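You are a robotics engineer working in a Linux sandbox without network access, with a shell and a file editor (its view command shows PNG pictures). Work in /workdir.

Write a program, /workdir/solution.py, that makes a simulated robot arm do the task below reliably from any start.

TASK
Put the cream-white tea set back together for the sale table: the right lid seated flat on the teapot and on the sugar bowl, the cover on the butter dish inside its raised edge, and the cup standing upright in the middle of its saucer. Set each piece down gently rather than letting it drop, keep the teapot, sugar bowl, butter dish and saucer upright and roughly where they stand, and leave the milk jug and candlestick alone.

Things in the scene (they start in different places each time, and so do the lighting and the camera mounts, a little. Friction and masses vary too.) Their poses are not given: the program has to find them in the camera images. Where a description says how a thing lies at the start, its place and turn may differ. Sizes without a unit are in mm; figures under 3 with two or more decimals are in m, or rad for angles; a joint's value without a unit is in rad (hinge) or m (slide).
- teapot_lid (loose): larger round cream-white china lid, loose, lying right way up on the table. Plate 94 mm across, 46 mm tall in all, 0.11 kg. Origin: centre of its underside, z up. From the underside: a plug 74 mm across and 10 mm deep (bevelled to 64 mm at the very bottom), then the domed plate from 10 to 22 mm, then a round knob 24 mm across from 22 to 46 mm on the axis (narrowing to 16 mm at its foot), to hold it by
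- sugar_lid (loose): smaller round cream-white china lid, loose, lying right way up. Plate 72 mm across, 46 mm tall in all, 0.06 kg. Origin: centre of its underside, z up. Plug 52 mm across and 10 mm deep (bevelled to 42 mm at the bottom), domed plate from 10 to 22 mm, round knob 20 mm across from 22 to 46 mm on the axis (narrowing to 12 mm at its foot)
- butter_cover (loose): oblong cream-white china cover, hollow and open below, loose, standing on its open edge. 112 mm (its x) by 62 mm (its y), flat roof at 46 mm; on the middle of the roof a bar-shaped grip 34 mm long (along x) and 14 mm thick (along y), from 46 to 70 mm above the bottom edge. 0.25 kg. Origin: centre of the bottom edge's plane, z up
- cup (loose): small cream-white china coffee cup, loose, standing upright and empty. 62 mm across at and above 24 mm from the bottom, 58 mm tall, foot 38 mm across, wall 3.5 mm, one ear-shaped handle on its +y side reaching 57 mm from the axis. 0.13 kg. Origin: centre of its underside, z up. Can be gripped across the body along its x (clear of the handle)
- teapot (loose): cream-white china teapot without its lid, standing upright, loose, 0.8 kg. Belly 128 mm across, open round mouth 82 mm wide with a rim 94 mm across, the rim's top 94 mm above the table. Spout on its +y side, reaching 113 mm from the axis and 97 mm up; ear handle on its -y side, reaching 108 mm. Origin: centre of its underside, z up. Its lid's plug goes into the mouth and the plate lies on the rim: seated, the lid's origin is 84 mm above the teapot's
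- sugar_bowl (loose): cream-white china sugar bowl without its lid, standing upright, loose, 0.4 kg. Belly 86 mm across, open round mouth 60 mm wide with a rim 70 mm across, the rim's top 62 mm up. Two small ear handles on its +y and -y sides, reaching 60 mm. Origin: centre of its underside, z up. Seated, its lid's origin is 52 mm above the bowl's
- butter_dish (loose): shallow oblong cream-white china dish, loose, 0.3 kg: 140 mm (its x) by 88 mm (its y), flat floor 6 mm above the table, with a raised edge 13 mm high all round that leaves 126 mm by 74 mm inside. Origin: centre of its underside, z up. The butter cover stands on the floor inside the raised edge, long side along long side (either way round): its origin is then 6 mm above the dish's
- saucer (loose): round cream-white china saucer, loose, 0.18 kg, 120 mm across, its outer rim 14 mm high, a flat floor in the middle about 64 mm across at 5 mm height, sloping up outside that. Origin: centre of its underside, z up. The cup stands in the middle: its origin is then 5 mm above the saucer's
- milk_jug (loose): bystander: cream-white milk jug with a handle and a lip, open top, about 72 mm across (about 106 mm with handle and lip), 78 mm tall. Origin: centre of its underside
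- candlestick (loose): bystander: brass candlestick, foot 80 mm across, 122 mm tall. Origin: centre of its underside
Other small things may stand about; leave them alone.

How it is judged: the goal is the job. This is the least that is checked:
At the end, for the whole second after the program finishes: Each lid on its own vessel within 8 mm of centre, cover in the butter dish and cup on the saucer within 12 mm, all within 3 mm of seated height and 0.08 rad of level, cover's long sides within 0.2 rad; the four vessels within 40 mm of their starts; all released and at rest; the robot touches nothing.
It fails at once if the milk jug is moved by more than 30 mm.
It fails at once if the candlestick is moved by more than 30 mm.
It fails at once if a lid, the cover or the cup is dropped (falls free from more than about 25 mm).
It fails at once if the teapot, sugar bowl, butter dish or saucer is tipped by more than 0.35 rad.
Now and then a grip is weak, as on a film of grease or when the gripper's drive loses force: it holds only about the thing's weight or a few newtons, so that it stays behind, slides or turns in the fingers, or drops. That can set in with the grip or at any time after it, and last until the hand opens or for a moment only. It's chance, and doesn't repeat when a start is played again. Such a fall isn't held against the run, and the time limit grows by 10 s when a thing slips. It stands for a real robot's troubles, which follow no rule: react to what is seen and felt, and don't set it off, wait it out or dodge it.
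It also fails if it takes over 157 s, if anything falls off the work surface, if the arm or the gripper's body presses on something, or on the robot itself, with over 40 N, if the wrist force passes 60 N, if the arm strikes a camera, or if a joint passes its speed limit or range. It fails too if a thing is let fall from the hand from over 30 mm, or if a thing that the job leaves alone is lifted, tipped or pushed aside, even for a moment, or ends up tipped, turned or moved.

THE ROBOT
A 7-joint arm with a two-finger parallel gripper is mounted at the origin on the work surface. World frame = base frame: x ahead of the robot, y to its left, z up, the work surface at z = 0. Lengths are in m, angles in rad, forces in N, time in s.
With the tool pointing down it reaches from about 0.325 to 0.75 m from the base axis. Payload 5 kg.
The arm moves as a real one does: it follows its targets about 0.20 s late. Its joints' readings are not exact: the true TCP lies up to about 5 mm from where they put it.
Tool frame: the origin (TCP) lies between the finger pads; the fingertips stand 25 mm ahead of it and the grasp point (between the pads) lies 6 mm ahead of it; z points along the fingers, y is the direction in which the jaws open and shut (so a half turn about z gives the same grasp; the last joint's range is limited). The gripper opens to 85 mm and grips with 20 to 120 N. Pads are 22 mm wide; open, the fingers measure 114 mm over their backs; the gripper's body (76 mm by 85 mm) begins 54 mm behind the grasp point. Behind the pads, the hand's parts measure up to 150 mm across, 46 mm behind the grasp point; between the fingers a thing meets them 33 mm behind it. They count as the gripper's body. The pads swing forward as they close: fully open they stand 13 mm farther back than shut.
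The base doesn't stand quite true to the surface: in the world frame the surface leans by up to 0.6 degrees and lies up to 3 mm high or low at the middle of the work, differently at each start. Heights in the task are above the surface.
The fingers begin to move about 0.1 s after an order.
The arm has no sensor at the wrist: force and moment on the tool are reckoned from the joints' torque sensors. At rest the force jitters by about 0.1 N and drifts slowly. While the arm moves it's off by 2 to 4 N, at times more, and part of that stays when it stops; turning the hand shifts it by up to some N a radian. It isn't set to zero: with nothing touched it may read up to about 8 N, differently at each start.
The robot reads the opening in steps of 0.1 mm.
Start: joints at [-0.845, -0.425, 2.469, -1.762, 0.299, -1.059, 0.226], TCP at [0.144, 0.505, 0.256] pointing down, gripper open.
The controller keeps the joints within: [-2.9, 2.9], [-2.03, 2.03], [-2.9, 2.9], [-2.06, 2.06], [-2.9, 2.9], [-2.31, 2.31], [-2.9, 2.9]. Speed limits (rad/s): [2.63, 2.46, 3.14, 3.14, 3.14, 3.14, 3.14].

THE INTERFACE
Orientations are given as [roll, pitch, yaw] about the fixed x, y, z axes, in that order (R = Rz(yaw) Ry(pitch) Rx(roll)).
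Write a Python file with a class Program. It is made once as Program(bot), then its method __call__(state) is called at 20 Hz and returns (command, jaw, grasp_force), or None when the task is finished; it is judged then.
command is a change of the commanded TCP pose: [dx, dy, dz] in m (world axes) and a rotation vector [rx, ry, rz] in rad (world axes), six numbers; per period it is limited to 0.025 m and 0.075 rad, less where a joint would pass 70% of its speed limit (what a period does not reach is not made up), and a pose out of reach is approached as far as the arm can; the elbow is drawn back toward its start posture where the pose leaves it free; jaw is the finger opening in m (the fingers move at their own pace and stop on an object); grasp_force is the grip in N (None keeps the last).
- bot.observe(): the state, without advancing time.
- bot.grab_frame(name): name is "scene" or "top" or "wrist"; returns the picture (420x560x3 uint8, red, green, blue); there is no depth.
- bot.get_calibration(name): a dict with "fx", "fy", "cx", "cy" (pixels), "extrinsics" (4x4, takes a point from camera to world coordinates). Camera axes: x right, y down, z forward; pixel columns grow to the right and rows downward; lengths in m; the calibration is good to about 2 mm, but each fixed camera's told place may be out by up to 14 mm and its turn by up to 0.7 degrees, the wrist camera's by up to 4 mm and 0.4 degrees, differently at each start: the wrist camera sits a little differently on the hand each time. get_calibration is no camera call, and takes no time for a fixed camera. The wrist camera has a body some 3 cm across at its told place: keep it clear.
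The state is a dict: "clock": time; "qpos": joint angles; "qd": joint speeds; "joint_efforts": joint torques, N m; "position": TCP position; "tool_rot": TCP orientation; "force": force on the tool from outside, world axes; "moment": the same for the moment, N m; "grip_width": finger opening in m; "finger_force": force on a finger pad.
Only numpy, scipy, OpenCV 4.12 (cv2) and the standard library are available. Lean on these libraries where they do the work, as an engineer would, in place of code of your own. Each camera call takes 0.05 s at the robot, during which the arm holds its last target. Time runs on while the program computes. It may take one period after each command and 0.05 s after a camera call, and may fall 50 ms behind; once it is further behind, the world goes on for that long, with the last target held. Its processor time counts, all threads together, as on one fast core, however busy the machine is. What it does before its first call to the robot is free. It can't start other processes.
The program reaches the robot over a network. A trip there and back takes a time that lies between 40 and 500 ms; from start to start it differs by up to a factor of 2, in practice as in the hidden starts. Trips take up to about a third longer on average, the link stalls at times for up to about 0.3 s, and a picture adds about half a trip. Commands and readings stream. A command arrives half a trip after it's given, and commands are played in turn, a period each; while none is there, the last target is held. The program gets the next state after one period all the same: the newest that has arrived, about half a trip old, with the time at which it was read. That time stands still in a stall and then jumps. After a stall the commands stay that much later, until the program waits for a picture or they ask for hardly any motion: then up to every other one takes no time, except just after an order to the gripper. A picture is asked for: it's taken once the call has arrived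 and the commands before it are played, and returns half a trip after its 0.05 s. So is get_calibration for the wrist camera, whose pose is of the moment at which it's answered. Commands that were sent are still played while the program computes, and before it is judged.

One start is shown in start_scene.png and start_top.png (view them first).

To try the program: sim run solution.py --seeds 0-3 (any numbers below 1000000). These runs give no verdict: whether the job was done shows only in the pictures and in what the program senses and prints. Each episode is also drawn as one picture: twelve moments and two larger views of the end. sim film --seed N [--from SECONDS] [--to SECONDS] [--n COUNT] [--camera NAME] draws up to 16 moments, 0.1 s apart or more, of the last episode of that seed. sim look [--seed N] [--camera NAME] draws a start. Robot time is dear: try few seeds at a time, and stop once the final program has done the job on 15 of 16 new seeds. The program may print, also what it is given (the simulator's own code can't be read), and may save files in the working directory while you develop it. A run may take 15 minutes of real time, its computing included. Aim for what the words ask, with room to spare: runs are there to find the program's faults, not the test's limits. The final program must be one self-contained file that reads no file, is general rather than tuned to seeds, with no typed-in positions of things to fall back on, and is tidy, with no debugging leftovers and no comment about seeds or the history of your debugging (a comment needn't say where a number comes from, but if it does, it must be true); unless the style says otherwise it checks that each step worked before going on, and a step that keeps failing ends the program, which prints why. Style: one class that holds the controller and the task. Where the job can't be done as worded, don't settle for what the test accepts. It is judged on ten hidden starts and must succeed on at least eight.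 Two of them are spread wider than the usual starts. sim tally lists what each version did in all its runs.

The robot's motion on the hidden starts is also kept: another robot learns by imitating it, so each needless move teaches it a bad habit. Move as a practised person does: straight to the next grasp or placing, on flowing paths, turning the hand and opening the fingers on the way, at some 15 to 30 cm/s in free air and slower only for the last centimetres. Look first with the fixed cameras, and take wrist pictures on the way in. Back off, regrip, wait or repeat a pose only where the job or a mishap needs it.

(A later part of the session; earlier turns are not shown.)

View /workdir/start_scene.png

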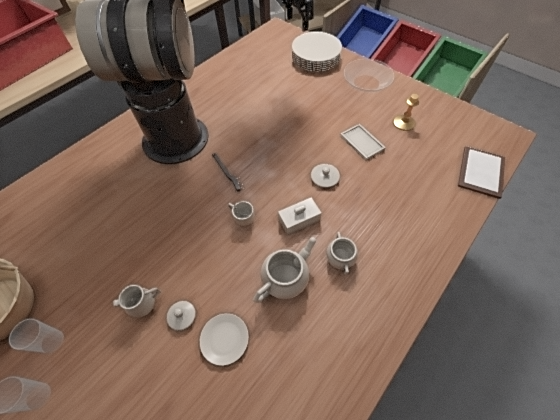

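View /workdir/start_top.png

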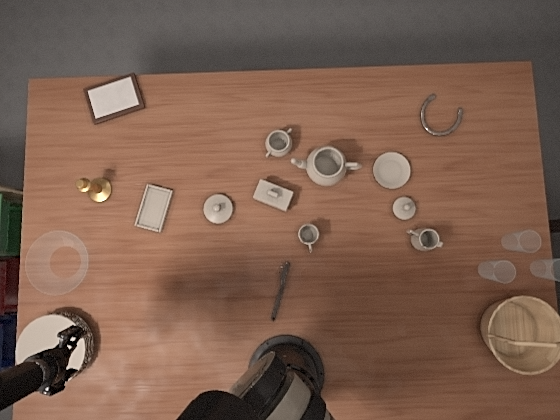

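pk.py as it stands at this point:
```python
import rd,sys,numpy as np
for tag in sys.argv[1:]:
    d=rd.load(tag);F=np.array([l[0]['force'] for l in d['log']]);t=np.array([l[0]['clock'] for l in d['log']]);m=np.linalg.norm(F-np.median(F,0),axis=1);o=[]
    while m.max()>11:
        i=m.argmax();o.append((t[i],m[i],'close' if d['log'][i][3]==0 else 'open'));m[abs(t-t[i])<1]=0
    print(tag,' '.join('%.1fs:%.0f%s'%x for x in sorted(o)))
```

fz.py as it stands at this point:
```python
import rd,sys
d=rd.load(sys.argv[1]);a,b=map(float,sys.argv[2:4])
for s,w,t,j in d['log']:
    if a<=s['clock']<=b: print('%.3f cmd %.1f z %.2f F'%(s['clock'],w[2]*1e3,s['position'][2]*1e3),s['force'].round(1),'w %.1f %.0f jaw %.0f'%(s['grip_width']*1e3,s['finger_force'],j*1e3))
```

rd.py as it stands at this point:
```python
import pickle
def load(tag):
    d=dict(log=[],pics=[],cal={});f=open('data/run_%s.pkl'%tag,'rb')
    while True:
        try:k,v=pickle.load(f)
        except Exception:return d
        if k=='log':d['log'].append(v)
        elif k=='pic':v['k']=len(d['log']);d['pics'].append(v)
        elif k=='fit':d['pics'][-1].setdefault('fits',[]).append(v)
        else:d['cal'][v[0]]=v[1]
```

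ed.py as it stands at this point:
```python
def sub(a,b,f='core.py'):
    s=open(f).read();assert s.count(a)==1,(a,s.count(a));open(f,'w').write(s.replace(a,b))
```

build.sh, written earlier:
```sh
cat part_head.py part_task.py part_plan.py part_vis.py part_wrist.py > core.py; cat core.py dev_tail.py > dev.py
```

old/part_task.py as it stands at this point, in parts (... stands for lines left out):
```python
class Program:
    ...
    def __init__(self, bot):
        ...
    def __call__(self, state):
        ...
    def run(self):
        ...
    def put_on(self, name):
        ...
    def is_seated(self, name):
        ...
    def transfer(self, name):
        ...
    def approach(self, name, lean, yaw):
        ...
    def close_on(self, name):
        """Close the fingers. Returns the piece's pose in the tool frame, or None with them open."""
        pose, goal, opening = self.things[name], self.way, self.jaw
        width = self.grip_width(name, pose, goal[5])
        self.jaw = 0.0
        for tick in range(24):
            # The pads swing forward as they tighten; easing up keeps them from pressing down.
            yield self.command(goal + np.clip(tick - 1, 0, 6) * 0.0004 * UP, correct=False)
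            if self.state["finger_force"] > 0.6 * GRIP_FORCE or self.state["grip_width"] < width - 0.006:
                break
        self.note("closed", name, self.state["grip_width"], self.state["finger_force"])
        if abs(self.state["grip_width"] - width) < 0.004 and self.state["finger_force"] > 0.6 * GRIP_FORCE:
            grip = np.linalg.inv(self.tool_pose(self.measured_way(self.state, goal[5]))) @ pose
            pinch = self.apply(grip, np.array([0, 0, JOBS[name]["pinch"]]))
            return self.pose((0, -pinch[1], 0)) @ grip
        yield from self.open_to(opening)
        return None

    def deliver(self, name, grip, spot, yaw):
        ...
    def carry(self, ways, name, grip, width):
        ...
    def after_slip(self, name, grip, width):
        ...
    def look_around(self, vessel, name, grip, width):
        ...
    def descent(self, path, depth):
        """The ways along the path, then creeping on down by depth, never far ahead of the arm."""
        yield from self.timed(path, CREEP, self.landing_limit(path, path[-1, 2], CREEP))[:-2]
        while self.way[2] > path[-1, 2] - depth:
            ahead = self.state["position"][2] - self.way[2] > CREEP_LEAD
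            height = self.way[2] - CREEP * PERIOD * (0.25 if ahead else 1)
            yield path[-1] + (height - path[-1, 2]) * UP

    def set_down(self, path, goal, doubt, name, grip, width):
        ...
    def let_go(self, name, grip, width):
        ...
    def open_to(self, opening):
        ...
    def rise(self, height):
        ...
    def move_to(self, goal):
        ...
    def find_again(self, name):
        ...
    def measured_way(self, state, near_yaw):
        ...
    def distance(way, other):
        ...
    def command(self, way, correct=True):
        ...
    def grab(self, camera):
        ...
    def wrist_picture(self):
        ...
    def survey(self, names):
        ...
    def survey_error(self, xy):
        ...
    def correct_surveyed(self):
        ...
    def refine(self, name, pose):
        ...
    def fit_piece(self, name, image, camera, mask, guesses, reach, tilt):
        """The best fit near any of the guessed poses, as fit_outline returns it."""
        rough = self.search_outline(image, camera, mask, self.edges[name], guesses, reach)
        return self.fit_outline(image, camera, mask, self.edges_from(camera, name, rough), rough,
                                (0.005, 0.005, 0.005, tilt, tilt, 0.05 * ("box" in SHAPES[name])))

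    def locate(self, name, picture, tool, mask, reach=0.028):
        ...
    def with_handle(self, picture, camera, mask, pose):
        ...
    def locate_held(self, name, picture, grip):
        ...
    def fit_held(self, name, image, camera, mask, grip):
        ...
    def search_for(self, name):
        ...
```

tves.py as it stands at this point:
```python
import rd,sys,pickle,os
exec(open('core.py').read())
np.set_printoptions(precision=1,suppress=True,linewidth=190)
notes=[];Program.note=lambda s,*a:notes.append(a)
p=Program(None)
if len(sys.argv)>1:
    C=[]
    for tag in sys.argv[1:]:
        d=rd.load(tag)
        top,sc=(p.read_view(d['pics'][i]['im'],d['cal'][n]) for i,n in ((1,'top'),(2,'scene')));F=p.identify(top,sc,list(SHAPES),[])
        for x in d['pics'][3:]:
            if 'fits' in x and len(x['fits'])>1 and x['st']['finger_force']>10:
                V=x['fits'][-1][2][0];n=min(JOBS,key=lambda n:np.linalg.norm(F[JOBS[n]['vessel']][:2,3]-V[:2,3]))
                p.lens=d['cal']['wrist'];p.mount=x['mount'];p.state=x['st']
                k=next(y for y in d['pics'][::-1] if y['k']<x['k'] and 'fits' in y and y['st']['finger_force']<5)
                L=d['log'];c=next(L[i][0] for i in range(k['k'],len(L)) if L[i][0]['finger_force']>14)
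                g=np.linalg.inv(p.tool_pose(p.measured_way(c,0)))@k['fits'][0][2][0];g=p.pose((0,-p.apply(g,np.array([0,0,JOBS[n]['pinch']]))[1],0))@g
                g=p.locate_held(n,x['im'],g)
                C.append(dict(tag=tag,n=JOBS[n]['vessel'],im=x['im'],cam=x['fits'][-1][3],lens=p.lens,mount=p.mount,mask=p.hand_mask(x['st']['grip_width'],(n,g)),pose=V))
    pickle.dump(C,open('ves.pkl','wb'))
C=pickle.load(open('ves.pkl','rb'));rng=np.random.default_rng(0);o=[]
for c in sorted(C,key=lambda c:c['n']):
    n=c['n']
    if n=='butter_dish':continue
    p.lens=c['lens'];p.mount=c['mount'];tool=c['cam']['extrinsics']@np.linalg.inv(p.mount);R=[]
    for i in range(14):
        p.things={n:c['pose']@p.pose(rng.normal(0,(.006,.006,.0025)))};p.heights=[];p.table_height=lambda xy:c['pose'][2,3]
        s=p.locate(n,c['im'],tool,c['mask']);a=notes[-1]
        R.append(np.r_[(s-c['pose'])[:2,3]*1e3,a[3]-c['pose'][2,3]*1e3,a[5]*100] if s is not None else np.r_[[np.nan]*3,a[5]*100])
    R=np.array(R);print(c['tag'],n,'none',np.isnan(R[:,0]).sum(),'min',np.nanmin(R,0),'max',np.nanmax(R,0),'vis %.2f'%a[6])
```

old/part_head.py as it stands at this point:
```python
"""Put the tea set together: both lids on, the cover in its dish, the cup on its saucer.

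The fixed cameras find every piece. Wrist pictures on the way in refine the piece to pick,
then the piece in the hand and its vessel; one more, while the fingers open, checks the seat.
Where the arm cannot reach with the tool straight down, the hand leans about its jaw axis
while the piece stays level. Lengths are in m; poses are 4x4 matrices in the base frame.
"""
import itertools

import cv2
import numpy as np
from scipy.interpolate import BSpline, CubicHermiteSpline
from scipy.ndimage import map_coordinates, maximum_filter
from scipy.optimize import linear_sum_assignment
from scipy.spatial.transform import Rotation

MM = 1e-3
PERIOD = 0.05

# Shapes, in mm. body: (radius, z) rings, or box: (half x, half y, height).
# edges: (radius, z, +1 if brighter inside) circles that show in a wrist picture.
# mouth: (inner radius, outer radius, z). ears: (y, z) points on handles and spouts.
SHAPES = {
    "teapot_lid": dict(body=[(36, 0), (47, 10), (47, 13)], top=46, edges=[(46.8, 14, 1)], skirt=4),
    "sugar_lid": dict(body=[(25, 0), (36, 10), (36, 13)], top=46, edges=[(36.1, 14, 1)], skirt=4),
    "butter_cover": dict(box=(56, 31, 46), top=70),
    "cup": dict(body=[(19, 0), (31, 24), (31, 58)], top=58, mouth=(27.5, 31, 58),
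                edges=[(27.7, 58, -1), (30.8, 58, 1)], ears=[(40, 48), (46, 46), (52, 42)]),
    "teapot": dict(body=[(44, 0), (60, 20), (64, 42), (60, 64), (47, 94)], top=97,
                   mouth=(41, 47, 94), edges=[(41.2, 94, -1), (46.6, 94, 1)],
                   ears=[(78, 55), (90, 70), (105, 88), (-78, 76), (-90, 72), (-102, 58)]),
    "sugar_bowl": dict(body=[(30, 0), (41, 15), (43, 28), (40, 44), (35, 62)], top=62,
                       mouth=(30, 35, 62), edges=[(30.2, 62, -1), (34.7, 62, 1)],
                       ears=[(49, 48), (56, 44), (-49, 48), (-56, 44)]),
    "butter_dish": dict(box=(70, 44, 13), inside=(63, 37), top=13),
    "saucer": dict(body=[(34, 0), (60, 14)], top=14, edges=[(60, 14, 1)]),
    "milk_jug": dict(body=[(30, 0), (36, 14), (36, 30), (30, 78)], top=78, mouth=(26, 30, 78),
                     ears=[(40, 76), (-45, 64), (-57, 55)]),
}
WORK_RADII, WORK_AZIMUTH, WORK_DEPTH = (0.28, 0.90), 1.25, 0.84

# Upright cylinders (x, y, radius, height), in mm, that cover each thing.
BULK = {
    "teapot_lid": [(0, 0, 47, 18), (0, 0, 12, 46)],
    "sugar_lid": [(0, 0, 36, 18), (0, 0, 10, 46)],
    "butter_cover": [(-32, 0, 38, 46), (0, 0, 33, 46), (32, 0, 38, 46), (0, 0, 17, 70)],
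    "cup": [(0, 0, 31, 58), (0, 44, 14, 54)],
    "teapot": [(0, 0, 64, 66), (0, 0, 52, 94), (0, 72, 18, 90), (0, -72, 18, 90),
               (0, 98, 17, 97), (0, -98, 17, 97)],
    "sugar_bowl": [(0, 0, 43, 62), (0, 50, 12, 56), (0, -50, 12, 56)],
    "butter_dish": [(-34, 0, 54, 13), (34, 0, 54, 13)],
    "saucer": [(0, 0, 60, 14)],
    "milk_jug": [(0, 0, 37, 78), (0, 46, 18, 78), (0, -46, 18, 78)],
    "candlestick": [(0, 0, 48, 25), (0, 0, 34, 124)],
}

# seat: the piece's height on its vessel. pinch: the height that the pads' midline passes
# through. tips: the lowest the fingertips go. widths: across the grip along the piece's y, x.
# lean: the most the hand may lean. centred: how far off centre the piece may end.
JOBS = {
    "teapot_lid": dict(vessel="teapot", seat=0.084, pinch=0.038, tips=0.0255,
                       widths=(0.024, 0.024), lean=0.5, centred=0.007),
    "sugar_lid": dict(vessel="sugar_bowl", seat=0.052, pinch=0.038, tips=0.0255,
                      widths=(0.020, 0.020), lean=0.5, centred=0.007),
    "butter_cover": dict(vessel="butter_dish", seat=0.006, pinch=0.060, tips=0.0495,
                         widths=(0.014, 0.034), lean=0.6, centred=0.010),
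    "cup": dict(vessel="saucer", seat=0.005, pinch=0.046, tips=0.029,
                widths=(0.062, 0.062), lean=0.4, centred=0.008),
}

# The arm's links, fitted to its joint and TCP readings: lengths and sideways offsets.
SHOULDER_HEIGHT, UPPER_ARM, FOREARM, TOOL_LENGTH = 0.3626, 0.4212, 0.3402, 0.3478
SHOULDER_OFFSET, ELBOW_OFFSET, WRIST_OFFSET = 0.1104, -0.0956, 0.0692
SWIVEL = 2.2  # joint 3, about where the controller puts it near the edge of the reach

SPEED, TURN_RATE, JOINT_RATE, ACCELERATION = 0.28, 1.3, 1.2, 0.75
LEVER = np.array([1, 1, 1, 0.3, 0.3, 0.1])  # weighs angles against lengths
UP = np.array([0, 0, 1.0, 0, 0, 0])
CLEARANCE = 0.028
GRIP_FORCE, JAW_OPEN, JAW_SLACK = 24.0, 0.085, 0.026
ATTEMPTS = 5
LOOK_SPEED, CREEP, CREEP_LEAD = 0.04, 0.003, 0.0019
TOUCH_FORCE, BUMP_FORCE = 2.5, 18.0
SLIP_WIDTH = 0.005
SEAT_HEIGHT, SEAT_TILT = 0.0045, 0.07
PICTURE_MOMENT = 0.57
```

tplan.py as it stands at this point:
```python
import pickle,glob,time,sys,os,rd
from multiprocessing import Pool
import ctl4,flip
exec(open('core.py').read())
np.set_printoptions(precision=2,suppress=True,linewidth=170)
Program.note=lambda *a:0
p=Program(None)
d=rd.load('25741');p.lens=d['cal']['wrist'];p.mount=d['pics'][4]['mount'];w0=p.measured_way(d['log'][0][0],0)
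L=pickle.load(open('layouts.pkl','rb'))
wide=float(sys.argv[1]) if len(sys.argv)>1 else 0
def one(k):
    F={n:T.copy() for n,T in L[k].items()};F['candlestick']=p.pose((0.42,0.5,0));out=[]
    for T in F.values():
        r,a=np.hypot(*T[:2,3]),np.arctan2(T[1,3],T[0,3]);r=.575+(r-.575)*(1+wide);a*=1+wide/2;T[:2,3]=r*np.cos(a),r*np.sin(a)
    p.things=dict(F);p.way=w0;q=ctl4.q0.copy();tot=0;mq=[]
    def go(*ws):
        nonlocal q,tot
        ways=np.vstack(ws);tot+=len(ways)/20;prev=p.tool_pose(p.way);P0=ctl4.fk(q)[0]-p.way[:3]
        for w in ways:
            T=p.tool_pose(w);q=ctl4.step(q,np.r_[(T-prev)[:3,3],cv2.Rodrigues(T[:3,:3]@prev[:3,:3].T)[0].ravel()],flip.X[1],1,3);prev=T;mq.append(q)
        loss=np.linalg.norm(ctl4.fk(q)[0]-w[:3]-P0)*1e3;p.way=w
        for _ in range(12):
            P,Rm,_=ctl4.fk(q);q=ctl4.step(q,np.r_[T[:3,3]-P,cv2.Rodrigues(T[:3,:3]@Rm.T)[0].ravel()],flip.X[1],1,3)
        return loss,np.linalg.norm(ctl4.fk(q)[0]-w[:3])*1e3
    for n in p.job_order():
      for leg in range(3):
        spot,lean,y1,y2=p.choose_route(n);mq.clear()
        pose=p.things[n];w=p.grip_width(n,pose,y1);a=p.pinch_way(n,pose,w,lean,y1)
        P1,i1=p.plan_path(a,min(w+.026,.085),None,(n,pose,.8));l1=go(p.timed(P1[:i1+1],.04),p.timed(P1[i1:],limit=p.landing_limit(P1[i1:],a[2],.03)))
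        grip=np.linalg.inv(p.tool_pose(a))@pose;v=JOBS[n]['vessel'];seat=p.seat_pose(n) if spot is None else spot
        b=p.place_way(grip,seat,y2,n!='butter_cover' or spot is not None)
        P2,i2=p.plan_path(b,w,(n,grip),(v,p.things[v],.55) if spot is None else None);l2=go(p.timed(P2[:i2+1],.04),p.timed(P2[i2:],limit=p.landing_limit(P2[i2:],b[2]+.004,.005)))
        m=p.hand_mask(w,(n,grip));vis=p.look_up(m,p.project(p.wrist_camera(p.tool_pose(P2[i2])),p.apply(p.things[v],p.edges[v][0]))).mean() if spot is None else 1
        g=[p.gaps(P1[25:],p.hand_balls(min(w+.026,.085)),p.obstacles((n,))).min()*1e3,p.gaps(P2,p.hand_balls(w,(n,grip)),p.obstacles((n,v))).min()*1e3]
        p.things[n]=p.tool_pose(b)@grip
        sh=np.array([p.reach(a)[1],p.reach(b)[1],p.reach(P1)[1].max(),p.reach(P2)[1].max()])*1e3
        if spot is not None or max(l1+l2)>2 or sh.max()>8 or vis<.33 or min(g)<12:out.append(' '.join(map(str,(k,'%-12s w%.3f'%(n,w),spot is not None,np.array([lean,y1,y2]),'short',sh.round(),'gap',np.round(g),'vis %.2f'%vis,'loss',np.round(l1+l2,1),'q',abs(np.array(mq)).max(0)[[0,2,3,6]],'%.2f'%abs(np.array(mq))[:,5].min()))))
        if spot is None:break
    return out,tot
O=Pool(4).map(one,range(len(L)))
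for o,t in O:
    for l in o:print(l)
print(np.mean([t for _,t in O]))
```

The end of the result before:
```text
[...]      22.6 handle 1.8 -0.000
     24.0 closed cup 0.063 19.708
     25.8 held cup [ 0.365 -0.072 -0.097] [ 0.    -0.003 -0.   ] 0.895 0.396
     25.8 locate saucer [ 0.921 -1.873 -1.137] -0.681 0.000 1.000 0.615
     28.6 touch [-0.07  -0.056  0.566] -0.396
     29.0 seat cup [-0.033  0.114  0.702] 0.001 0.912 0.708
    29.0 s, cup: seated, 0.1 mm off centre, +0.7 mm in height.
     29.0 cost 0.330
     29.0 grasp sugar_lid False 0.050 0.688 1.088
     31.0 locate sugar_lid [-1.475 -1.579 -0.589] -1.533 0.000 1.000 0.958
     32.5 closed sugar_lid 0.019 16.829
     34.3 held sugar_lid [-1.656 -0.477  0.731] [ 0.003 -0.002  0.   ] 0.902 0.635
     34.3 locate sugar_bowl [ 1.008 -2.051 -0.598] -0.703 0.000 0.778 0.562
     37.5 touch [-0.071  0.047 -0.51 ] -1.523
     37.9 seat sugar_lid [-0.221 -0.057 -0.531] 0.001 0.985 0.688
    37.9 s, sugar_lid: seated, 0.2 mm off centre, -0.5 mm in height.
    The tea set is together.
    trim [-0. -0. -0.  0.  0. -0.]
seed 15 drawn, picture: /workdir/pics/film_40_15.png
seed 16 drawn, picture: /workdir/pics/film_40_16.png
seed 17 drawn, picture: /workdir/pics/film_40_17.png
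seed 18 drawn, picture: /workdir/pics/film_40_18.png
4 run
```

```bash
cd /workdir && python3 pk.py 61898 63241 51424 64865; python3 fz.py 51424 29.3 30.7; python3 - <<'E'
import rd,cv2,numpy as np
o=[]
for tag,ts in (('61898',(38.1,40.4,44.5)),('63241',(9.6,))):
  for p in rd.load(tag)['pics']:
    if 'fits' in p and min(abs(p['st']['clock']-t) for t in ts)<.08:
        im=cv2.resize(p['im'][:330,60:500,::-1],None,fx=1.6,fy=1.6,interpolation=cv2.INTER_CUBIC);px,m,r=p['fits'][-1][:3]
        for u,v in zip(px,m): cv2.circle(im,tuple((((u-(60,0))+.5)*1.6*16-8).astype(int)),18,(0,200,0) if v else (0,0,255),-1,shift=4)
        o.append(im)
cv2.imwrite('m.png',np.vstack([np.hstack(o[:2]),np.hstack(o[2:])]))
E
```

View /workdir/m.png

```text
61898 4.1s:34close 12.1s:13open 15.8s:26close 22.2s:14open 26.2s:19close 32.0s:12open 36.0s:17close 44.3s:13open
63241 5.3s:13close 12.6s:18open 16.4s:17close 24.4s:12open 28.2s:31close 35.3s:28open 39.9s:15close 45.9s:24open
51424 4.6s:17close 13.6s:15open 18.4s:15close 25.4s:16open 33.9s:38close 43.6s:33close 48.8s:45open
64865 10.7s:16open 14.2s:13close 20.0s:12open 24.0s:36close 28.7s:12open 37.7s:13open
29.550 cmd 77.4 z 76.67 F [ 7.5 -0.2 -3.4] w 33.4 24 jaw 0
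29.600 cmd 77.8 z 76.77 F [ 7.5 -0.3 -3.2] w 33.6 19 jaw 0
29.650 cmd 78.8 z 76.86 F [ 7.9 -0.1 -2.4] w 33.7 13 jaw 0
29.700 cmd 81.0 z 76.95 F [ 8.  -0.4 -2.1] w 33.7 12 jaw 0
29.750 cmd 84.8 z 77.07 F [ 8.  -0.7 -2.2] w 33.7 12 jaw 0
29.800 cmd 90.3 z 77.20 F [ 7.9 -0.8 -2.3] w 33.7 12 jaw 0
29.850 cmd 97.5 z 77.32 F [ 7.8 -1.  -2.3] w 33.7 12 jaw 0
29.900 cmd 105.8 z 77.46 F [ 7.9 -1.  -2.5] w 33.7 12 jaw 0
29.942 cmd 114.5 z 77.69 F [ 7.6 -0.5 -2.9] w 33.7 12 jaw 0
30.008 cmd 122.6 z 78.63 F [ 7.  -0.7 -3.1] w 33.7 11 jaw 0
30.050 cmd 129.5 z 79.88 F [ 7.3  0.1 -3.3] w 33.7 11 jaw 0
30.100 cmd 135.1 z 82.38 F [ 6.6  0.9 -3.4] w 33.7 10 jaw 0
30.150 cmd 139.5 z 86.27 F [ 5.8  0.1 -3.4] w 33.7 9 jaw 0
30.192 cmd 142.7 z 90.67 F [ 5.4  0.1 -3.5] w 33.7 7 jaw 0
30.242 cmd 145.0 z 97.31 F [ 5.4  0.4 -3. ] w 31.9 0 jaw 0
30.300 cmd 147.0 z 106.43 F [ 6.6  0.1 -2.3] w 22.7 0 jaw 59
30.350 cmd 148.6 z 114.66 F [ 7.2  0.4 -2.8] w 14.6 0 jaw 59
30.400 cmd 149.9 z 122.63 F [ 7.  -0.1 -2. ] w 6.5 0 jaw 59
30.442 cmd 150.9 z 128.68 F [ 5.6  0.2 -0.9] w 0.7 0 jaw 59
30.508 cmd 151.6 z 136.68 F [ 6.6  1.  -1.2] w 0.0 0 jaw 59
30.542 cmd 151.9 z 139.90 F [ 6.1  1.  -1.5] w 0.0 0 jaw 59
30.608 cmd 151.9 z 144.73 F [ 6.3 -0.4 -0.9] w 4.7 0 jaw 59
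30.642 cmd 151.9 z 146.38 F [ 4.7 -0.1 -2.3] w 9.6 0 jaw 59
```

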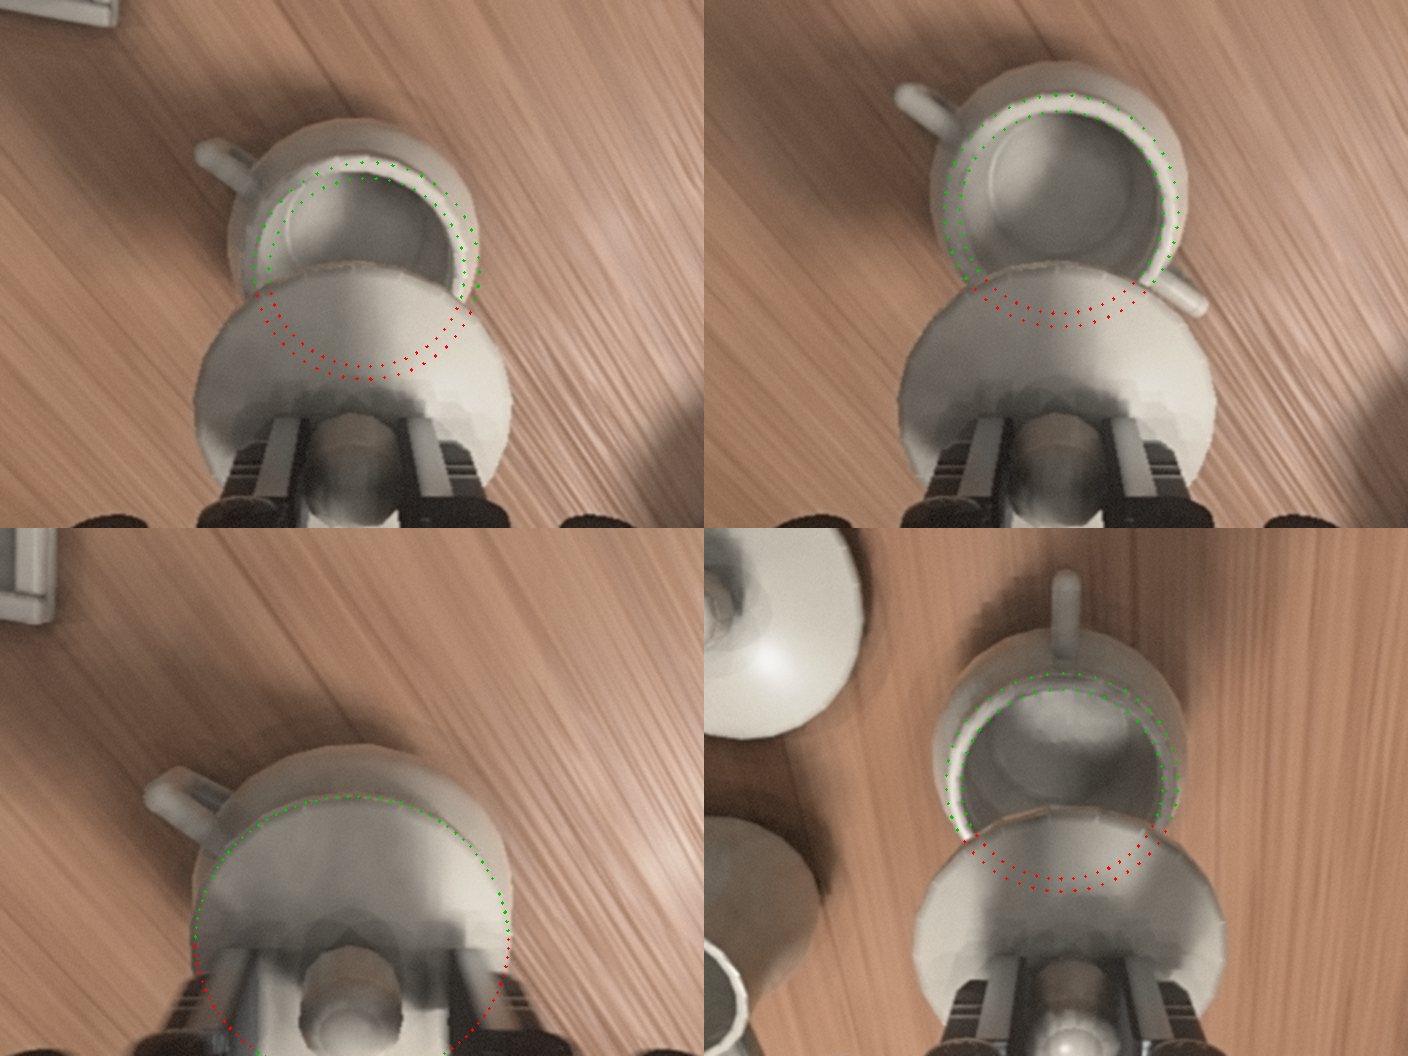

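```bash
cd /workdir && python3 - <<'E'
from ed import sub
sub('''        return self.fit_outline(image, camera, mask, self.edges_from(camera, name, rough), rough,
                                (0.005, 0.005, 0.005, tilt, tilt, 0.05 * ("box" in SHAPES[name])))
''','''        edges = self.edges_from(camera, name, rough)
        spread = (0.005, 0.005, 0.005, tilt, tilt, 0.05 * ("box" in SHAPES[name]))
        fits = [self.fit_outline(image, camera, mask, edges, rough, spread)]
        if fits[0][1] < 0.6:
            fits += [self.fit_outline(image, camera, mask, edges, self.pose(shift) @ rough, spread)
                     for shift in self.ring(4, 0, 5)]
        return max(fits, key=lambda fit: fit[1])
''')
E
python3 fz.py 51424 47.9 49.2; python3 fz.py 51424 33.4 34.2;  python3 fz.py 64865 23.5 24.2
python3 - <<'E'
s=open('/workdir/tves.py').read()
s=s.replace("p.table_height=lambda xy:c['pose'][2,3]","p.table_height=lambda xy:c['pose'][2,3]").replace("s=p.locate(n,c['im'],tool,c['mask']);","s=p.things[n] if p.locate(n,c['im'],tool,c['mask']) and 1 else None;s=p.things[n] if s is not None else None;").replace("if n=='butter_dish':continue","")
open('/workdir/tves.py','w').write(s)
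E
python3 tves.py 61898 63241 51424 64865 53668 99843
```

```text
47.933 cmd 54.3 z 56.24 F [ 7.8 -0.4 -1.6] w 61.7 26 jaw 0
47.983 cmd 54.2 z 56.07 F [ 8.  -0.5 -1.4] w 61.7 26 jaw 0
48.042 cmd 54.0 z 55.88 F [ 8.3 -0.1 -1.4] w 61.7 26 jaw 0
48.083 cmd 53.9 z 55.77 F [ 8.2 -0.1 -1.3] w 61.7 26 jaw 0
48.133 cmd 53.7 z 55.64 F [ 8.4 -0.3 -1.3] w 61.7 26 jaw 0
48.183 cmd 53.6 z 55.52 F [ 8.2 -0.2 -1.3] w 61.7 26 jaw 0
48.233 cmd 53.4 z 55.38 F [ 8.3 -0.4 -1.2] w 61.7 26 jaw 0
48.283 cmd 53.3 z 55.23 F [ 8.1 -0.3 -1.3] w 61.7 26 jaw 0
48.333 cmd 53.1 z 55.07 F [ 7.8  0.1 -1.3] w 61.7 26 jaw 0
48.383 cmd 53.0 z 54.91 F [ 7.8  0.  -1.3] w 61.7 26 jaw 0
48.433 cmd 52.8 z 54.75 F [ 7.9  0.1 -1.2] w 61.7 26 jaw 0
48.475 cmd 52.7 z 54.61 F [ 7.9 -0.  -1.4] w 61.7 26 jaw 0
48.525 cmd 52.5 z 54.45 F [ 7.9 -0.2 -1.2] w 61.7 26 jaw 0
48.583 cmd 52.4 z 54.23 F [ 7.8 -0.1 -1.3] w 61.7 26 jaw 0
48.633 cmd 55.1 z 54.10 F [ 6.5 -0.9 11.9] w 61.7 27 jaw 85
48.683 cmd 55.1 z 54.01 F [ 3.8  0.1 24. ] w 61.7 28 jaw 85
48.733 cmd 55.1 z 53.94 F [ 2.3  0.8 33.1] w 61.7 29 jaw 85
48.775 cmd 55.1 z 53.92 F [ 1.4  1.1 38.2] w 61.7 29 jaw 85
48.833 cmd 55.1 z 53.88 F [ 0.5  1.3 42.4] w 61.7 30 jaw 85
48.883 cmd 55.2 z 53.78 F [ 6.6 -0.5 -0.8] w 64.2 0 jaw 85
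49.150 cmd 55.5 z 54.52 F [ 7.4 -0.3 -0.2] w 84.9 0 jaw 85
33.425 cmd 73.5 z 76.57 F [ 6.6 -0.9 -0.4] w 60.0 0 jaw 0
33.467 cmd 73.5 z 76.13 F [ 6.4 -1.2  0.2] w 60.0 0 jaw 0
33.508 cmd 73.9 z 75.89 F [ 6.4 -1.5 -0.3] w 60.0 0 jaw 0
33.567 cmd 74.3 z 75.64 F [ 6.3 -1.4 -0.9] w 60.0 0 jaw 0
33.625 cmd 74.7 z 75.46 F [ 6.2 -1.1 -0.9] w 60.0 0 jaw 0
33.658 cmd 75.1 z 75.37 F [ 5.9 -1.3 -0.8] w 60.0 0 jaw 0
33.717 cmd 75.5 z 75.13 F [ 5.7 -1.3 -1.1] w 52.9 0 jaw 0
33.767 cmd 75.9 z 74.89 F [ 5.8 -1.3 -0.9] w 45.6 0 jaw 0
33.825 cmd 75.9 z 74.61 F [ 5.8 -1.2 -0.9] w 36.8 0 jaw 0
33.875 cmd 76.0 z 74.52 F [ 3.2  2.4 36.1] w 33.6 25 jaw 0
33.908 cmd 76.4 z 74.55 F [ 2.9  4.5 26.6] w 33.6 24 jaw 0
33.975 cmd 77.4 z 74.66 F [6.1 0.1 0.9] w 33.5 24 jaw 0
34.017 cmd 79.6 z 74.79 F [ 6.3 -0.6 -3.3] w 33.5 24 jaw 0
34.067 cmd 83.4 z 75.00 F [ 6.4 -0.9 -3.2] w 33.5 24 jaw 0
34.117 cmd 88.9 z 75.27 F [ 6.5 -0.7 -3.7] w 33.5 24 jaw 0
34.167 cmd 96.1 z 75.55 F [ 6.7 -0.8 -3.7] w 33.5 24 jaw 0
23.525 cmd 47.6 z 51.43 F [-3.8 -2.8  1. ] w 84.9 0 jaw 85
23.567 cmd 47.6 z 50.11 F [-2.8 -2.7  0.7] w 84.9 0 jaw 0
23.625 cmd 47.6 z 49.37 F [-3.8 -3.   0.7] w 84.9 0 jaw 0
23.675 cmd 48.0 z 49.30 F [-3.  -2.7  0.5] w 84.9 0 jaw 0
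23.725 cmd 48.4 z 49.36 F [-2.7 -3.   0.3] w 84.9 0 jaw 0
23.767 cmd 48.8 z 49.45 F [-2.5 -3.4  0.7] w 84.9 0 jaw 0
23.825 cmd 49.2 z 49.55 F [-2.4 -3.4  0.9] w 79.5 0 jaw 0
23.875 cmd 49.6 z 49.48 F [-2.4 -3.   0.8] w 72.8 0 jaw 0
23.925 cmd 50.0 z 49.30 F [-2.7 -3.2  0.5] w 65.8 0 jaw 0
23.975 cmd 50.0 z 49.19 F [-10.    0.5  34.7] w 62.7 20 jaw 0
24.025 cmd 50.4 z 49.28 F [-7.6 -1.7 25.2] w 62.6 20 jaw 0
24.075 cmd 51.5 z 49.44 F [-4.4 -3.6  9. ] w 62.5 24 jaw 0
24.125 cmd 53.6 z 49.62 F [-2.2 -3.4 -0.9] w 62.4 26 jaw 0
24.175 cmd 57.4 z 49.78 F [-2.1 -3.3 -1. ] w 62.4 26 jaw 0
61898 butter_dish none 0 min [ -0.1  -0.1  -1.  100. ] max [  0.    0.3   0.4 100. ] vis 0.58
63241 butter_dish none 0 min [-0.2 -0.5 -0.7 92.9] max [  0.1   0.2   2.2 100. ] vis 0.48
51424 butter_dish none 0 min [ -0.   -0.   -0.1 100. ] max [  0.    0.    0.1 100. ] vis 0.58
64865 butter_dish none 0 min [-0.2 -0.  -1.  98. ] max [  0.3   0.    0.8 100. ] vis 0.57
53668 butter_dish none 0 min [ -0.1  -0.1  -1.5 100. ] max [  0.4   0.3   0.5 100. ] vis 0.53
99843 butter_dish none 1 min [-0.5 -0.  -0.  66. ] max [  0.    2.8   0.2 100. ] vis 0.58
99843 butter_dish none 3 min [-0.2 -5.9 -2.8 43.2] max [ 1.1 -2.8  2.  90.5] vis 0.26
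99843 butter_dish none 0 min [ -0.1  -0.1  -0.4 100. ] max [  0.1  -0.1   0.5 100. ] vis 0.43
99843 butter_dish none 0 min [ -0.2  -0.   -1.  100. ] max [  0.3   0.    0.6 100. ] vis 0.34
61898 saucer none 0 min [  0.    0.   -0.4 100. ] max [  0.1   0.1  -0.1 100. ] vis 0.70
63241 saucer none 0 min [ -0.   -0.   -0.2 100. ] max [  0.    0.    0.1 100. ] vis 0.78
51424 saucer none 0 min [ -0.   -0.   -0.3 100. ] max [  0.1   0.    0.1 100. ] vis 0.69
64865 saucer none 0 min [ -0.1  -0.   -0.2 100. ] max [  0.1   0.    0.2 100. ] vis 0.61
53668 saucer none 0 min [ -0.   -0.   -0.3 100. ] max [  0.    0.1  -0.  100. ] vis 0.68
53668 saucer none 0 min [ -0.   -0.   -0.1 100. ] max [  0.    0.    0.1 100. ] vis 0.70
99843 saucer none 0 min [ -0.   -0.   -0.2 100. ] max [  0.    0.1   0.3 100. ] vis 0.64
61898 sugar_bowl none 0 min [-2.   3.3 -2.2 60. ] max [-1.4  3.7  2.  70.9] vis 0.58
61898 sugar_bowl none 0 min [-0.2 -0.2 -1.2 73.5] max [ 0.   0.2  1.5 80.9] vis 0.71
63241 sugar_bowl none 0 min [-0.1 -0.7 -1.  63.3] max [ 0.1  0.2  3.6 70. ] vis 0.62
51424 sugar_bowl none 0 min [-0.2 -0.3 -1.2 79.7] max [ 0.1  0.2  2.3 89.8] vis 0.61
64865 sugar_bowl none 0 min [-0.3 -0.4 -1.4 75.9] max [ 0.1  0.2  2.9 79.6] vis 0.56
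53668 sugar_bowl none 0 min [-0.  -0.  -0.5 88. ] max [ 0.   0.1  0.5 90.5] vis 0.78
53668 sugar_bowl none 0 min [-0.1 -0.2 -0.9 93.2] max [ 0.1  0.1  1.3 96.6] vis 0.61
99843 sugar_bowl none 0 min [-0.1 -0.2 -0.7 98.3] max [  0.1   0.1   1.1 100. ] vis 0.62
61898 teapot none 0 min [-0.9 -0.3 -1.3 61.8] max [ 0.3  0.1  3.6 72.7] vis 0.57
63241 teapot none 0 min [-0.1 -0.6 -1.3 63.8] max [ 0.1  0.4  2.3 70.7] vis 0.60
51424 teapot none 0 min [-0.  -0.7 -2.5 83.7] max [ 0.1  0.6  3.3 95.9] vis 0.51
64865 teapot none 0 min [-0.6 -0.2 -3.1 61.8] max [ 0.7  0.3  3.  69.6] vis 0.58
53668 teapot none 0 min [-0.6 -0.2 -4.3 73.6] max [ 0.9  0.3  2.6 77.4] vis 0.55
99843 teapot none 0 min [-0.5 -0.1 -0.5 81.8] max [ 0.1  0.3  2.  83.6] vis 0.57
99843 teapot none 0 min [-0.5 -0.2 -2.9 76. ] max [ 0.6  0.4  2.4 88. ] vis 0.53
```

```bash
cd /workdir && python3 - <<'E'
from ed import sub
sub('''        """The ways along the path, then creeping on down by depth, never far ahead of the arm."""
        yield from self.timed(path, CREEP, self.landing_limit(path, path[-1, 2], CREEP))[:-2]
        while self.way[2] > path[-1, 2] - depth:
            ahead = self.state["position"][2] - self.way[2] > CREEP_LEAD
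            height = self.way[2] - CREEP * PERIOD * (0.25 if ahead else 1)
            yield path[-1] + (height - path[-1, 2]) * UP
''','''        """The ways along the path, then creeping on down by depth.

        Contact is stiff, so the creep holds while the link stalls and keeps close to the arm.
        """
        yield from self.timed(path, CREEP, self.landing_limit(path, path[-1, 2], CREEP))[:-2]
        sunk, clock = 0.0, None
        while sunk < depth:
            if self.state["clock"] != clock:
                ahead = self.state["position"][2] - self.way[2] > CREEP_LEAD
                sunk += CREEP * PERIOD * (0.25 if ahead else 1)
            clock = self.state["clock"]
            yield path[-1] - sunk * UP
''')
sub("0.04, 0.003, 0.0019","0.04, 0.0028, 0.0018")
sub("np.clip(tick - 1, 0, 6) * 0.0004 * UP","min(tick + 2, 7) * 0.0005 * UP")
E
sh build.sh; sed -n 20,60p tplan.py; nproc; python3 - <<'E'
import pickle,numpy as np
L=pickle.load(open('/workdir/layouts.pkl','rb'))
for n in L[0]:
    P=np.array([l[n][:2,3] for l in L]);r=np.hypot(*P.T);a=np.arctan2(P[:,1],P[:,0]);print(n,r.min().round(2),r.max().round(2),a.min().round(2),a.max().round(2),P[:,1].min().round(2),P[:,1].max().round(2))
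E
```

```text
            T=p.tool_pose(w);q=ctl4.step(q,np.r_[(T-prev)[:3,3],cv2.Rodrigues(T[:3,:3]@prev[:3,:3].T)[0].ravel()],flip.X[1],1,3);prev=T;mq.append(q)
        loss=np.linalg.norm(ctl4.fk(q)[0]-w[:3]-P0)*1e3;p.way=w
        for _ in range(12):
            P,Rm,_=ctl4.fk(q);q=ctl4.step(q,np.r_[T[:3,3]-P,cv2.Rodrigues(T[:3,:3]@Rm.T)[0].ravel()],flip.X[1],1,3)
        return loss,np.linalg.norm(ctl4.fk(q)[0]-w[:3])*1e3
    for n in p.job_order():
      for leg in range(3):
        spot,lean,y1,y2=p.choose_route(n);mq.clear()
        pose=p.things[n];w=p.grip_width(n,pose,y1);a=p.pinch_way(n,pose,w,lean,y1)
        P1,i1=p.plan_path(a,min(w+.026,.085),None,(n,pose,.8));l1=go(p.timed(P1[:i1+1],.04),p.timed(P1[i1:],limit=p.landing_limit(P1[i1:],a[2],.03)))
        grip=np.linalg.inv(p.tool_pose(a))@pose;v=JOBS[n]['vessel'];seat=p.seat_pose(n) if spot is None else spot
        b=p.place_way(grip,seat,y2,n!='butter_cover' or spot is not None)
        P2,i2=p.plan_path(b,w,(n,grip),(v,p.things[v],.55) if spot is None else None);l2=go(p.timed(P2[:i2+1],.04),p.timed(P2[i2:],limit=p.landing_limit(P2[i2:],b[2]+.004,.005)))
        m=p.hand_mask(w,(n,grip));vis=p.look_up(m,p.project(p.wrist_camera(p.tool_pose(P2[i2])),p.apply(p.things[v],p.edges[v][0]))).mean() if spot is None else 1
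        g=[p.gaps(P1[25:],p.hand_balls(min(w+.026,.085)),p.obstacles((n,))).min()*1e3,p.gaps(P2,p.hand_balls(w,(n,grip)),p.obstacles((n,v))).min()*1e3]
        p.things[n]=p.tool_pose(b)@grip
        sh=np.array([p.reach(a)[1],p.reach(b)[1],p.reach(P1)[1].max(),p.reach(P2)[1].max()])*1e3
        if spot is not None or max(l1+l2)>2 or sh.max()>8 or vis<.33 or min(g)<12:out.append(' '.join(map(str,(k,'%-12s w%.3f'%(n,w),spot is not None,np.array([lean,y1,y2]),'short',sh.round(),'gap',np.round(g),'vis %.2f'%vis,'loss',np.round(l1+l2,1),'q',abs(np.array(mq)).max(0)[[0,2,3,6]],'%.2f'%abs(np.array(mq))[:,5].min()))))
        if spot is None:break
    return out,tot
O=Pool(4).map(one,range(len(L)))
for o,t in O:
    for l in o:print(l)
print(np.mean([t for _,t in O]))
4
teapot_lid 0.43 0.67 -0.87 0.84 -0.39 0.37
sugar_lid 0.42 0.61 -0.77 0.85 -0.38 0.39
butter_cover 0.42 0.59 -0.89 0.76 -0.4 0.38
cup 0.42 0.61 -0.87 0.77 -0.37 0.35
teapot 0.58 0.74 -0.68 0.73 -0.4 0.47
sugar_bowl 0.54 0.74 -0.69 0.73 -0.45 0.45
butter_dish 0.52 0.73 -0.69 0.72 -0.46 0.46
saucer 0.54 0.73 -0.71 0.73 -0.43 0.46
milk_jug 0.58 0.82 -1.03 -0.76 -0.61 -0.41
candlestick 0.59 0.91 0.75 1.26 0.41 0.82
```

```bash
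cd /workdir && sed -i "s/p.things=dict(F);/p.things=dict(F);p.clutter=np.zeros((0,2));/; s/F\['candlestick'\]=p.pose((0.42,0.5,0));//" tplan.py && sed -i "s/    for T in F.values():/    F.pop('candlestick',0)\n    for T in F.values():/" tplan.py && OMP_NUM_THREADS=1 OPENBLAS_NUM_THREADS=1 python3 tplan.py 0.25
```

```text
1 butter_cover w0.014 False [0.4  2.57 1.24] short [0. 0. 0. 3.] gap [27. 33.] vis 0.28 loss [0. 0. 0. 0.] q [2.88 2.53 1.99 1.65] 0.53
1 teapot_lid   w0.024 False [ 0.1  -0.36  1.84] short [0. 0. 0. 0.] gap [ 12. 123.] vis 0.55 loss [0. 0. 0. 0.] q [2.77 2.87 1.87 1.61] 0.67
3 butter_cover w0.014 False [0.   0.85 0.91] short [0. 0. 0. 0.] gap [10. 54.] vis 0.57 loss [0. 0. 0. 0.] q [2.9  2.68 1.83 1.35] 0.67
4 butter_cover w0.034 True [0.3  0.   0.09] short [8. 0. 8. 8.] gap [12. 90.] vis 1.00 loss [0. 0. 0. 0.] q [2.9  2.66 1.77 0.88] 0.97
4 butter_cover w0.034 False [ 0.5   0.09 -3.93] short [ 0. 70.  0. 70.] gap [64. 62.] vis 0.58 loss [ 0.   0.  13.   5.4] q [2.9  2.56 1.95 2.36] 0.84
5 sugar_lid    w0.020 False [ 0.45 -0.11  1.09] short [0. 0. 0. 0.] gap [11. 61.] vis 0.95 loss [0. 0. 0. 0.] q [2.9  2.54 1.94 1.49] 0.87
5 butter_cover w0.014 False [ 0.3  -0.73  0.79] short [0. 0. 0. 0.] gap [ 27. 116.] vis 0.32 loss [0. 0. 0. 0.] q [2.56 2.77 1.93 0.84] 0.90
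6 butter_cover w0.034 True [0.15 1.   1.09] short [0. 0. 0. 0.] gap [32. 28.] vis 1.00 loss [0. 0. 0. 0.] q [2.9  2.74 1.85 1.68] 0.66
6 teapot_lid   w0.024 False [-0.   -2.25 -1.65] short [ 0.  0.  0. 10.] gap [ 9. 93.] vis 0.57 loss [0. 0. 0. 0.] q [2.33 2.71 1.81 2.69] 0.62
8 sugar_lid    w0.020 False [-0.    0.09  0.09] short [0. 0. 0. 0.] gap [  9. 168.] vis 0.56 loss [0. 0. 0. 0.] q [2.78 2.79 1.9  0.4 ] 0.56
8 butter_cover w0.034 True [0.6  0.39 0.49] short [14.  0. 14. 14.] gap [31. 33.] vis 1.00 loss [0. 0. 0. 0.] q [2.9  2.71 1.57 1.05] 1.04
8 butter_cover w0.014 False [-0.45 -1.08 -0.97] short [22. 54. 23. 54.] gap [66. 28.] vis 0.53 loss [0.  0.  6.3 6.1] q [2.9  2.46 1.93 0.61] 0.35
9 butter_cover w0.034 False [0.6  0.45 1.45] short [16.  0. 21. 27.] gap [33. 43.] vis 0.57 loss [0. 0. 0. 0.] q [2.81 2.74 2.04 1.72] 0.74
11 cup          w0.062 False [0.4  0.89 1.49] short [ 0. 13.  0. 13.] gap [49. 45.] vis 0.66 loss [0.  0.  0.2 0. ] q [2.9  2.74 1.97 2.15] 0.54
11 butter_cover w0.014 False [-0.25 -2.08 -0.85] short [53.  0. 69. 57.] gap [12. 26.] vis 0.56 loss [3.8 0.  0.  0. ] q [2.9  2.44 2.05 2.16] 0.54
13 sugar_lid    w0.020 False [-0.    1.09  1.09] short [0. 0. 0. 0.] gap [11. 30.] vis 0.79 loss [0. 0. 0. 0.] q [2.9  2.65 1.95 2.01] 0.61
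15 butter_cover w0.014 False [0.   1.45 2.36] short [0. 0. 0. 0.] gap [12. 40.] vis 0.57 loss [0. 0. 0. 0.] q [2.88 2.78 1.85 1.87] 0.74
16 butter_cover w0.014 False [0.55 1.   0.97] short [0. 0. 0. 0.] gap [26. 50.] vis 0.24 loss [0. 0. 0. 0.] q [2.63 2.58 1.94 1.14] 0.93
18 butter_cover w0.014 False [0.1  0.91 0.39] short [0. 0. 0. 0.] gap [24. 63.] vis 0.31 loss [0. 0. 0. 0.] q [2.29 2.75 1.97 0.58] 0.66
18 teapot_lid   w0.024 False [0.05 0.79 0.79] short [0. 0. 0. 0.] gap [12. 54.] vis 0.56 loss [0. 0. 0. 0.] q [2.9  2.64 1.5  1.51] 0.90
19 teapot_lid   w0.024 False [0.35 1.29 1.89] short [0. 0. 0. 0.] gap [ 9. 31.] vis 0.56 loss [0. 0. 0. 0.] q [2.9  2.69 1.55 1.69] 0.76
21 butter_cover w0.034 False [ 0.6   0.67 -0.39] short [15.  0. 23. 18.] gap [32. 32.] vis 0.55 loss [0. 0. 0. 0.] q [2.89 2.82 2.03 1.8 ] 0.70
22 sugar_lid    w0.020 False [0.5  1.29 1.69] short [0. 8. 0. 8.] gap [154.  27.] vis 0.65 loss [0.  0.  0.1 0. ] q [2.9  2.75 1.99 2.11] 0.48
22 cup          w0.062 False [0.4  0.29 0.29] short [1. 0. 8. 1.] gap [41. 40.] vis 0.61 loss [0. 0. 0. 0.] q [2.9  2.71 1.9  2.12] 0.48
22 butter_cover w0.014 False [ 0.35 -0.12  0.73] short [0. 0. 0. 0.] gap [ 12. 142.] vis 0.32 loss [0. 0. 0. 0.] q [2.53 2.79 1.94 0.46] 0.88
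24 butter_cover w0.014 False [0.   1.39 1.69] short [2. 0. 2. 2.] gap [12. 26.] vis 0.36 loss [0. 0. 0. 0.] q [2.9  2.73 1.98 1.96] 0.58
25 sugar_lid    w0.020 False [ 0.35 -0.71 -0.71] short [0. 0. 0. 0.] gap [10. 77.] vis 0.61 loss [0. 0. 0. 0.] q [2.55 2.86 1.94 1.38] 0.80
25 butter_cover w0.014 False [ 0.5  -0.12  1.  ] short [0. 0. 0. 0.] gap [24. 31.] vis 0.32 loss [0. 0. 0. 0.] q [2.89 2.72 1.88 1.3 ] 0.96
26 butter_cover w0.014 False [-0.45 -2.3  -0.97] short [ 0.  9.  7. 14.] gap [99. 36.] vis 0.49 loss [0.  0.  1.5 0. ] q [2.9  2.61 1.96 2.73] 0.21
26 sugar_lid    w0.020 False [ 0.2  -0.97 -0.97] short [0. 0. 9. 0.] gap [ 28. 112.] vis 0.55 loss [0. 0. 0. 0.] q [2.9  2.65 1.92 0.75] 0.28
29 butter_cover w0.014 False [0.15 0.06 1.3 ] short [0. 0. 0. 0.] gap [ 8. 39.] vis 0.32 loss [0. 0. 0. 0.] q [2.68 2.81 1.97 0.42] 0.70
30 butter_cover w0.014 False [ 0.    0.21 -0.79] short [0. 0. 0. 6.] gap [11. 31.] vis 0.56 loss [0. 0. 0. 0.] q [2.89 2.7  1.98 1.46] 0.61
32 sugar_lid    w0.020 False [-0.05 -0.71 -0.51] short [0. 0. 0. 0.] gap [11. 62.] vis 0.71 loss [0. 0. 0. 0.] q [2.89 2.7  1.7  0.59] 0.63
33 cup          w0.062 False [-0.4  -2.71 -0.51] short [ 0.  0.  0. 17.] gap [40. 66.] vis 0.56 loss [0. 0. 0. 0.] q [2.68 2.69 1.95 1.84] 0.63
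33 butter_cover w0.014 False [ 0.   -0.27  1.36] short [0. 0. 0. 0.] gap [12. 65.] vis 0.53 loss [0. 0. 0. 0.] q [2.42 2.87 1.96 1.38] 0.57
34 teapot_lid   w0.024 False [-0.    0.49  0.49] short [0. 0. 0. 0.] gap [11. 48.] vis 0.57 loss [0. 0. 0. 0.] q [2.78 2.74 1.95 0.86] 0.54
34 butter_cover w0.014 False [ 0.3  -0.85 -1.63] short [0. 0. 0. 0.] gap [22. 32.] vis 0.30 loss [0. 0. 0. 0.] q [2.56 2.73 1.92 2.23] 0.68
35 sugar_lid    w0.020 False [0.15 1.49 1.49] short [0. 0. 0. 1.] gap [ 9. 37.] vis 0.54 loss [0. 0. 0. 0.] q [2.89 2.77 2.   1.99] 0.63
36 teapot_lid   w0.024 False [-0.   -0.31 -0.31] short [0. 0. 0. 0.] gap [10. 77.] vis 0.58 loss [0. 0. 0. 0.] q [2.77 2.75 1.82 0.57] 0.61
37 butter_cover w0.014 False [0.   0.39 1.51] short [0. 0. 0. 0.] gap [10. 76.] vis 0.56 loss [0. 0. 0. 0.] q [2.79 2.83 1.91 1.43] 0.62
38 cup          w0.062 False [0.4  0.29 1.69] short [ 0. 43.  0. 43.] gap [60. 30.] vis 0.73 loss [0.  0.  4.  3.8] q [2.9  2.75 1.84 2.43] 0.77
38 teapot_lid   w0.024 False [-0.05  1.29  1.29] short [ 0.  0. 44.  0.] gap [13. 33.] vis 0.58 loss [0.4 0.  0.  0. ] q [2.9  2.72 1.74 2.46] 0.85
40 sugar_lid    w0.020 False [0.15 1.29 1.29] short [ 0.  0.  0. 11.] gap [30. 33.] vis 0.54 loss [0. 0. 0. 0.] q [2.88 2.76 2.03 1.43] 0.71
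40 butter_cover w0.034 False [ 0.35 -0.33  2.57] short [0. 0. 0. 0.] gap [11. 39.] vis 0.57 loss [0. 0. 0. 0.] q [2.68 2.84 1.94 1.54] 0.68
42 teapot_lid   w0.024 False [-0.   -1.11 -1.11] short [0. 0. 0. 0.] gap [11. 97.] vis 0.56 loss [0. 0. 0. 0.] q [2.38 2.78 1.78 1.7 ] 0.64
42 butter_cover w0.014 True [ 0.   -1.69 -1.31] short [0. 0. 0. 0.] gap [22. 34.] vis 1.00 loss [0. 0. 0. 0.] q [2.89 2.63 1.86 1.26] 0.73
43 cup          w0.062 False [ 0.1  -1.11 -0.91] short [68.  0. 68. 68.] gap [36. 31.] vis 0.68 loss [ 8.1 13.5  0.   0. ] q [2.9  2.67 2.06 1.53] 0.90
43 sugar_lid    w0.020 False [-0.   -0.91 -0.91] short [0. 0. 0. 0.] gap [10. 42.] vis 0.55 loss [0. 0. 0. 0.] q [2.8  2.71 1.49 1.33] 0.80
46 butter_cover w0.014 True [0.3  0.21 0.29] short [0. 0. 0. 0.] gap [11. 35.] vis 1.00 loss [0. 0. 0. 0.] q [2.46 2.83 1.92 0.78] 0.86
50 sugar_lid    w0.020 False [-0.   0.2  0.2] short [0. 0. 0. 0.] gap [ 9. 45.] vis 0.57 loss [0. 0. 0. 0.] q [2.56 2.76 1.83 0.31] 0.60
51 sugar_lid    w0.020 False [0.25 1.09 1.29] short [0. 0. 0. 0.] gap [12. 32.] vis 0.67 loss [0. 0. 0. 0.] q [2.89 2.63 1.73 1.52] 0.76
53 sugar_lid    w0.020 False [0.1  0.89 0.89] short [0. 0. 0. 0.] gap [  9. 100.] vis 0.54 loss [0. 0. 0. 0.] q [2.57 2.8  1.96 1.86] 0.64
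53 butter_cover w0.014 False [0.6  1.18 0.85] short [ 0. 62.  0. 62.] gap [26. 66.] vis 0.55 loss [ 0.   0.  13.  18.2] q [2.9  2.67 1.91 1.35] 0.71
55 butter_cover w0.014 False [0.   1.57 0.85] short [0. 0. 0. 9.] gap [47. 30.] vis 0.57 loss [0. 0. 0. 0.] q [2.8  2.78 2.01 1.05] 0.67
55 teapot_lid   w0.024 False [ 0.2  -0.55 -0.95] short [0. 0. 0. 0.] gap [ 12. 108.] vis 0.54 loss [0. 0. 0. 0.] q [2.89 2.75 1.94 1.7 ] 0.84
32.909821428571426
```

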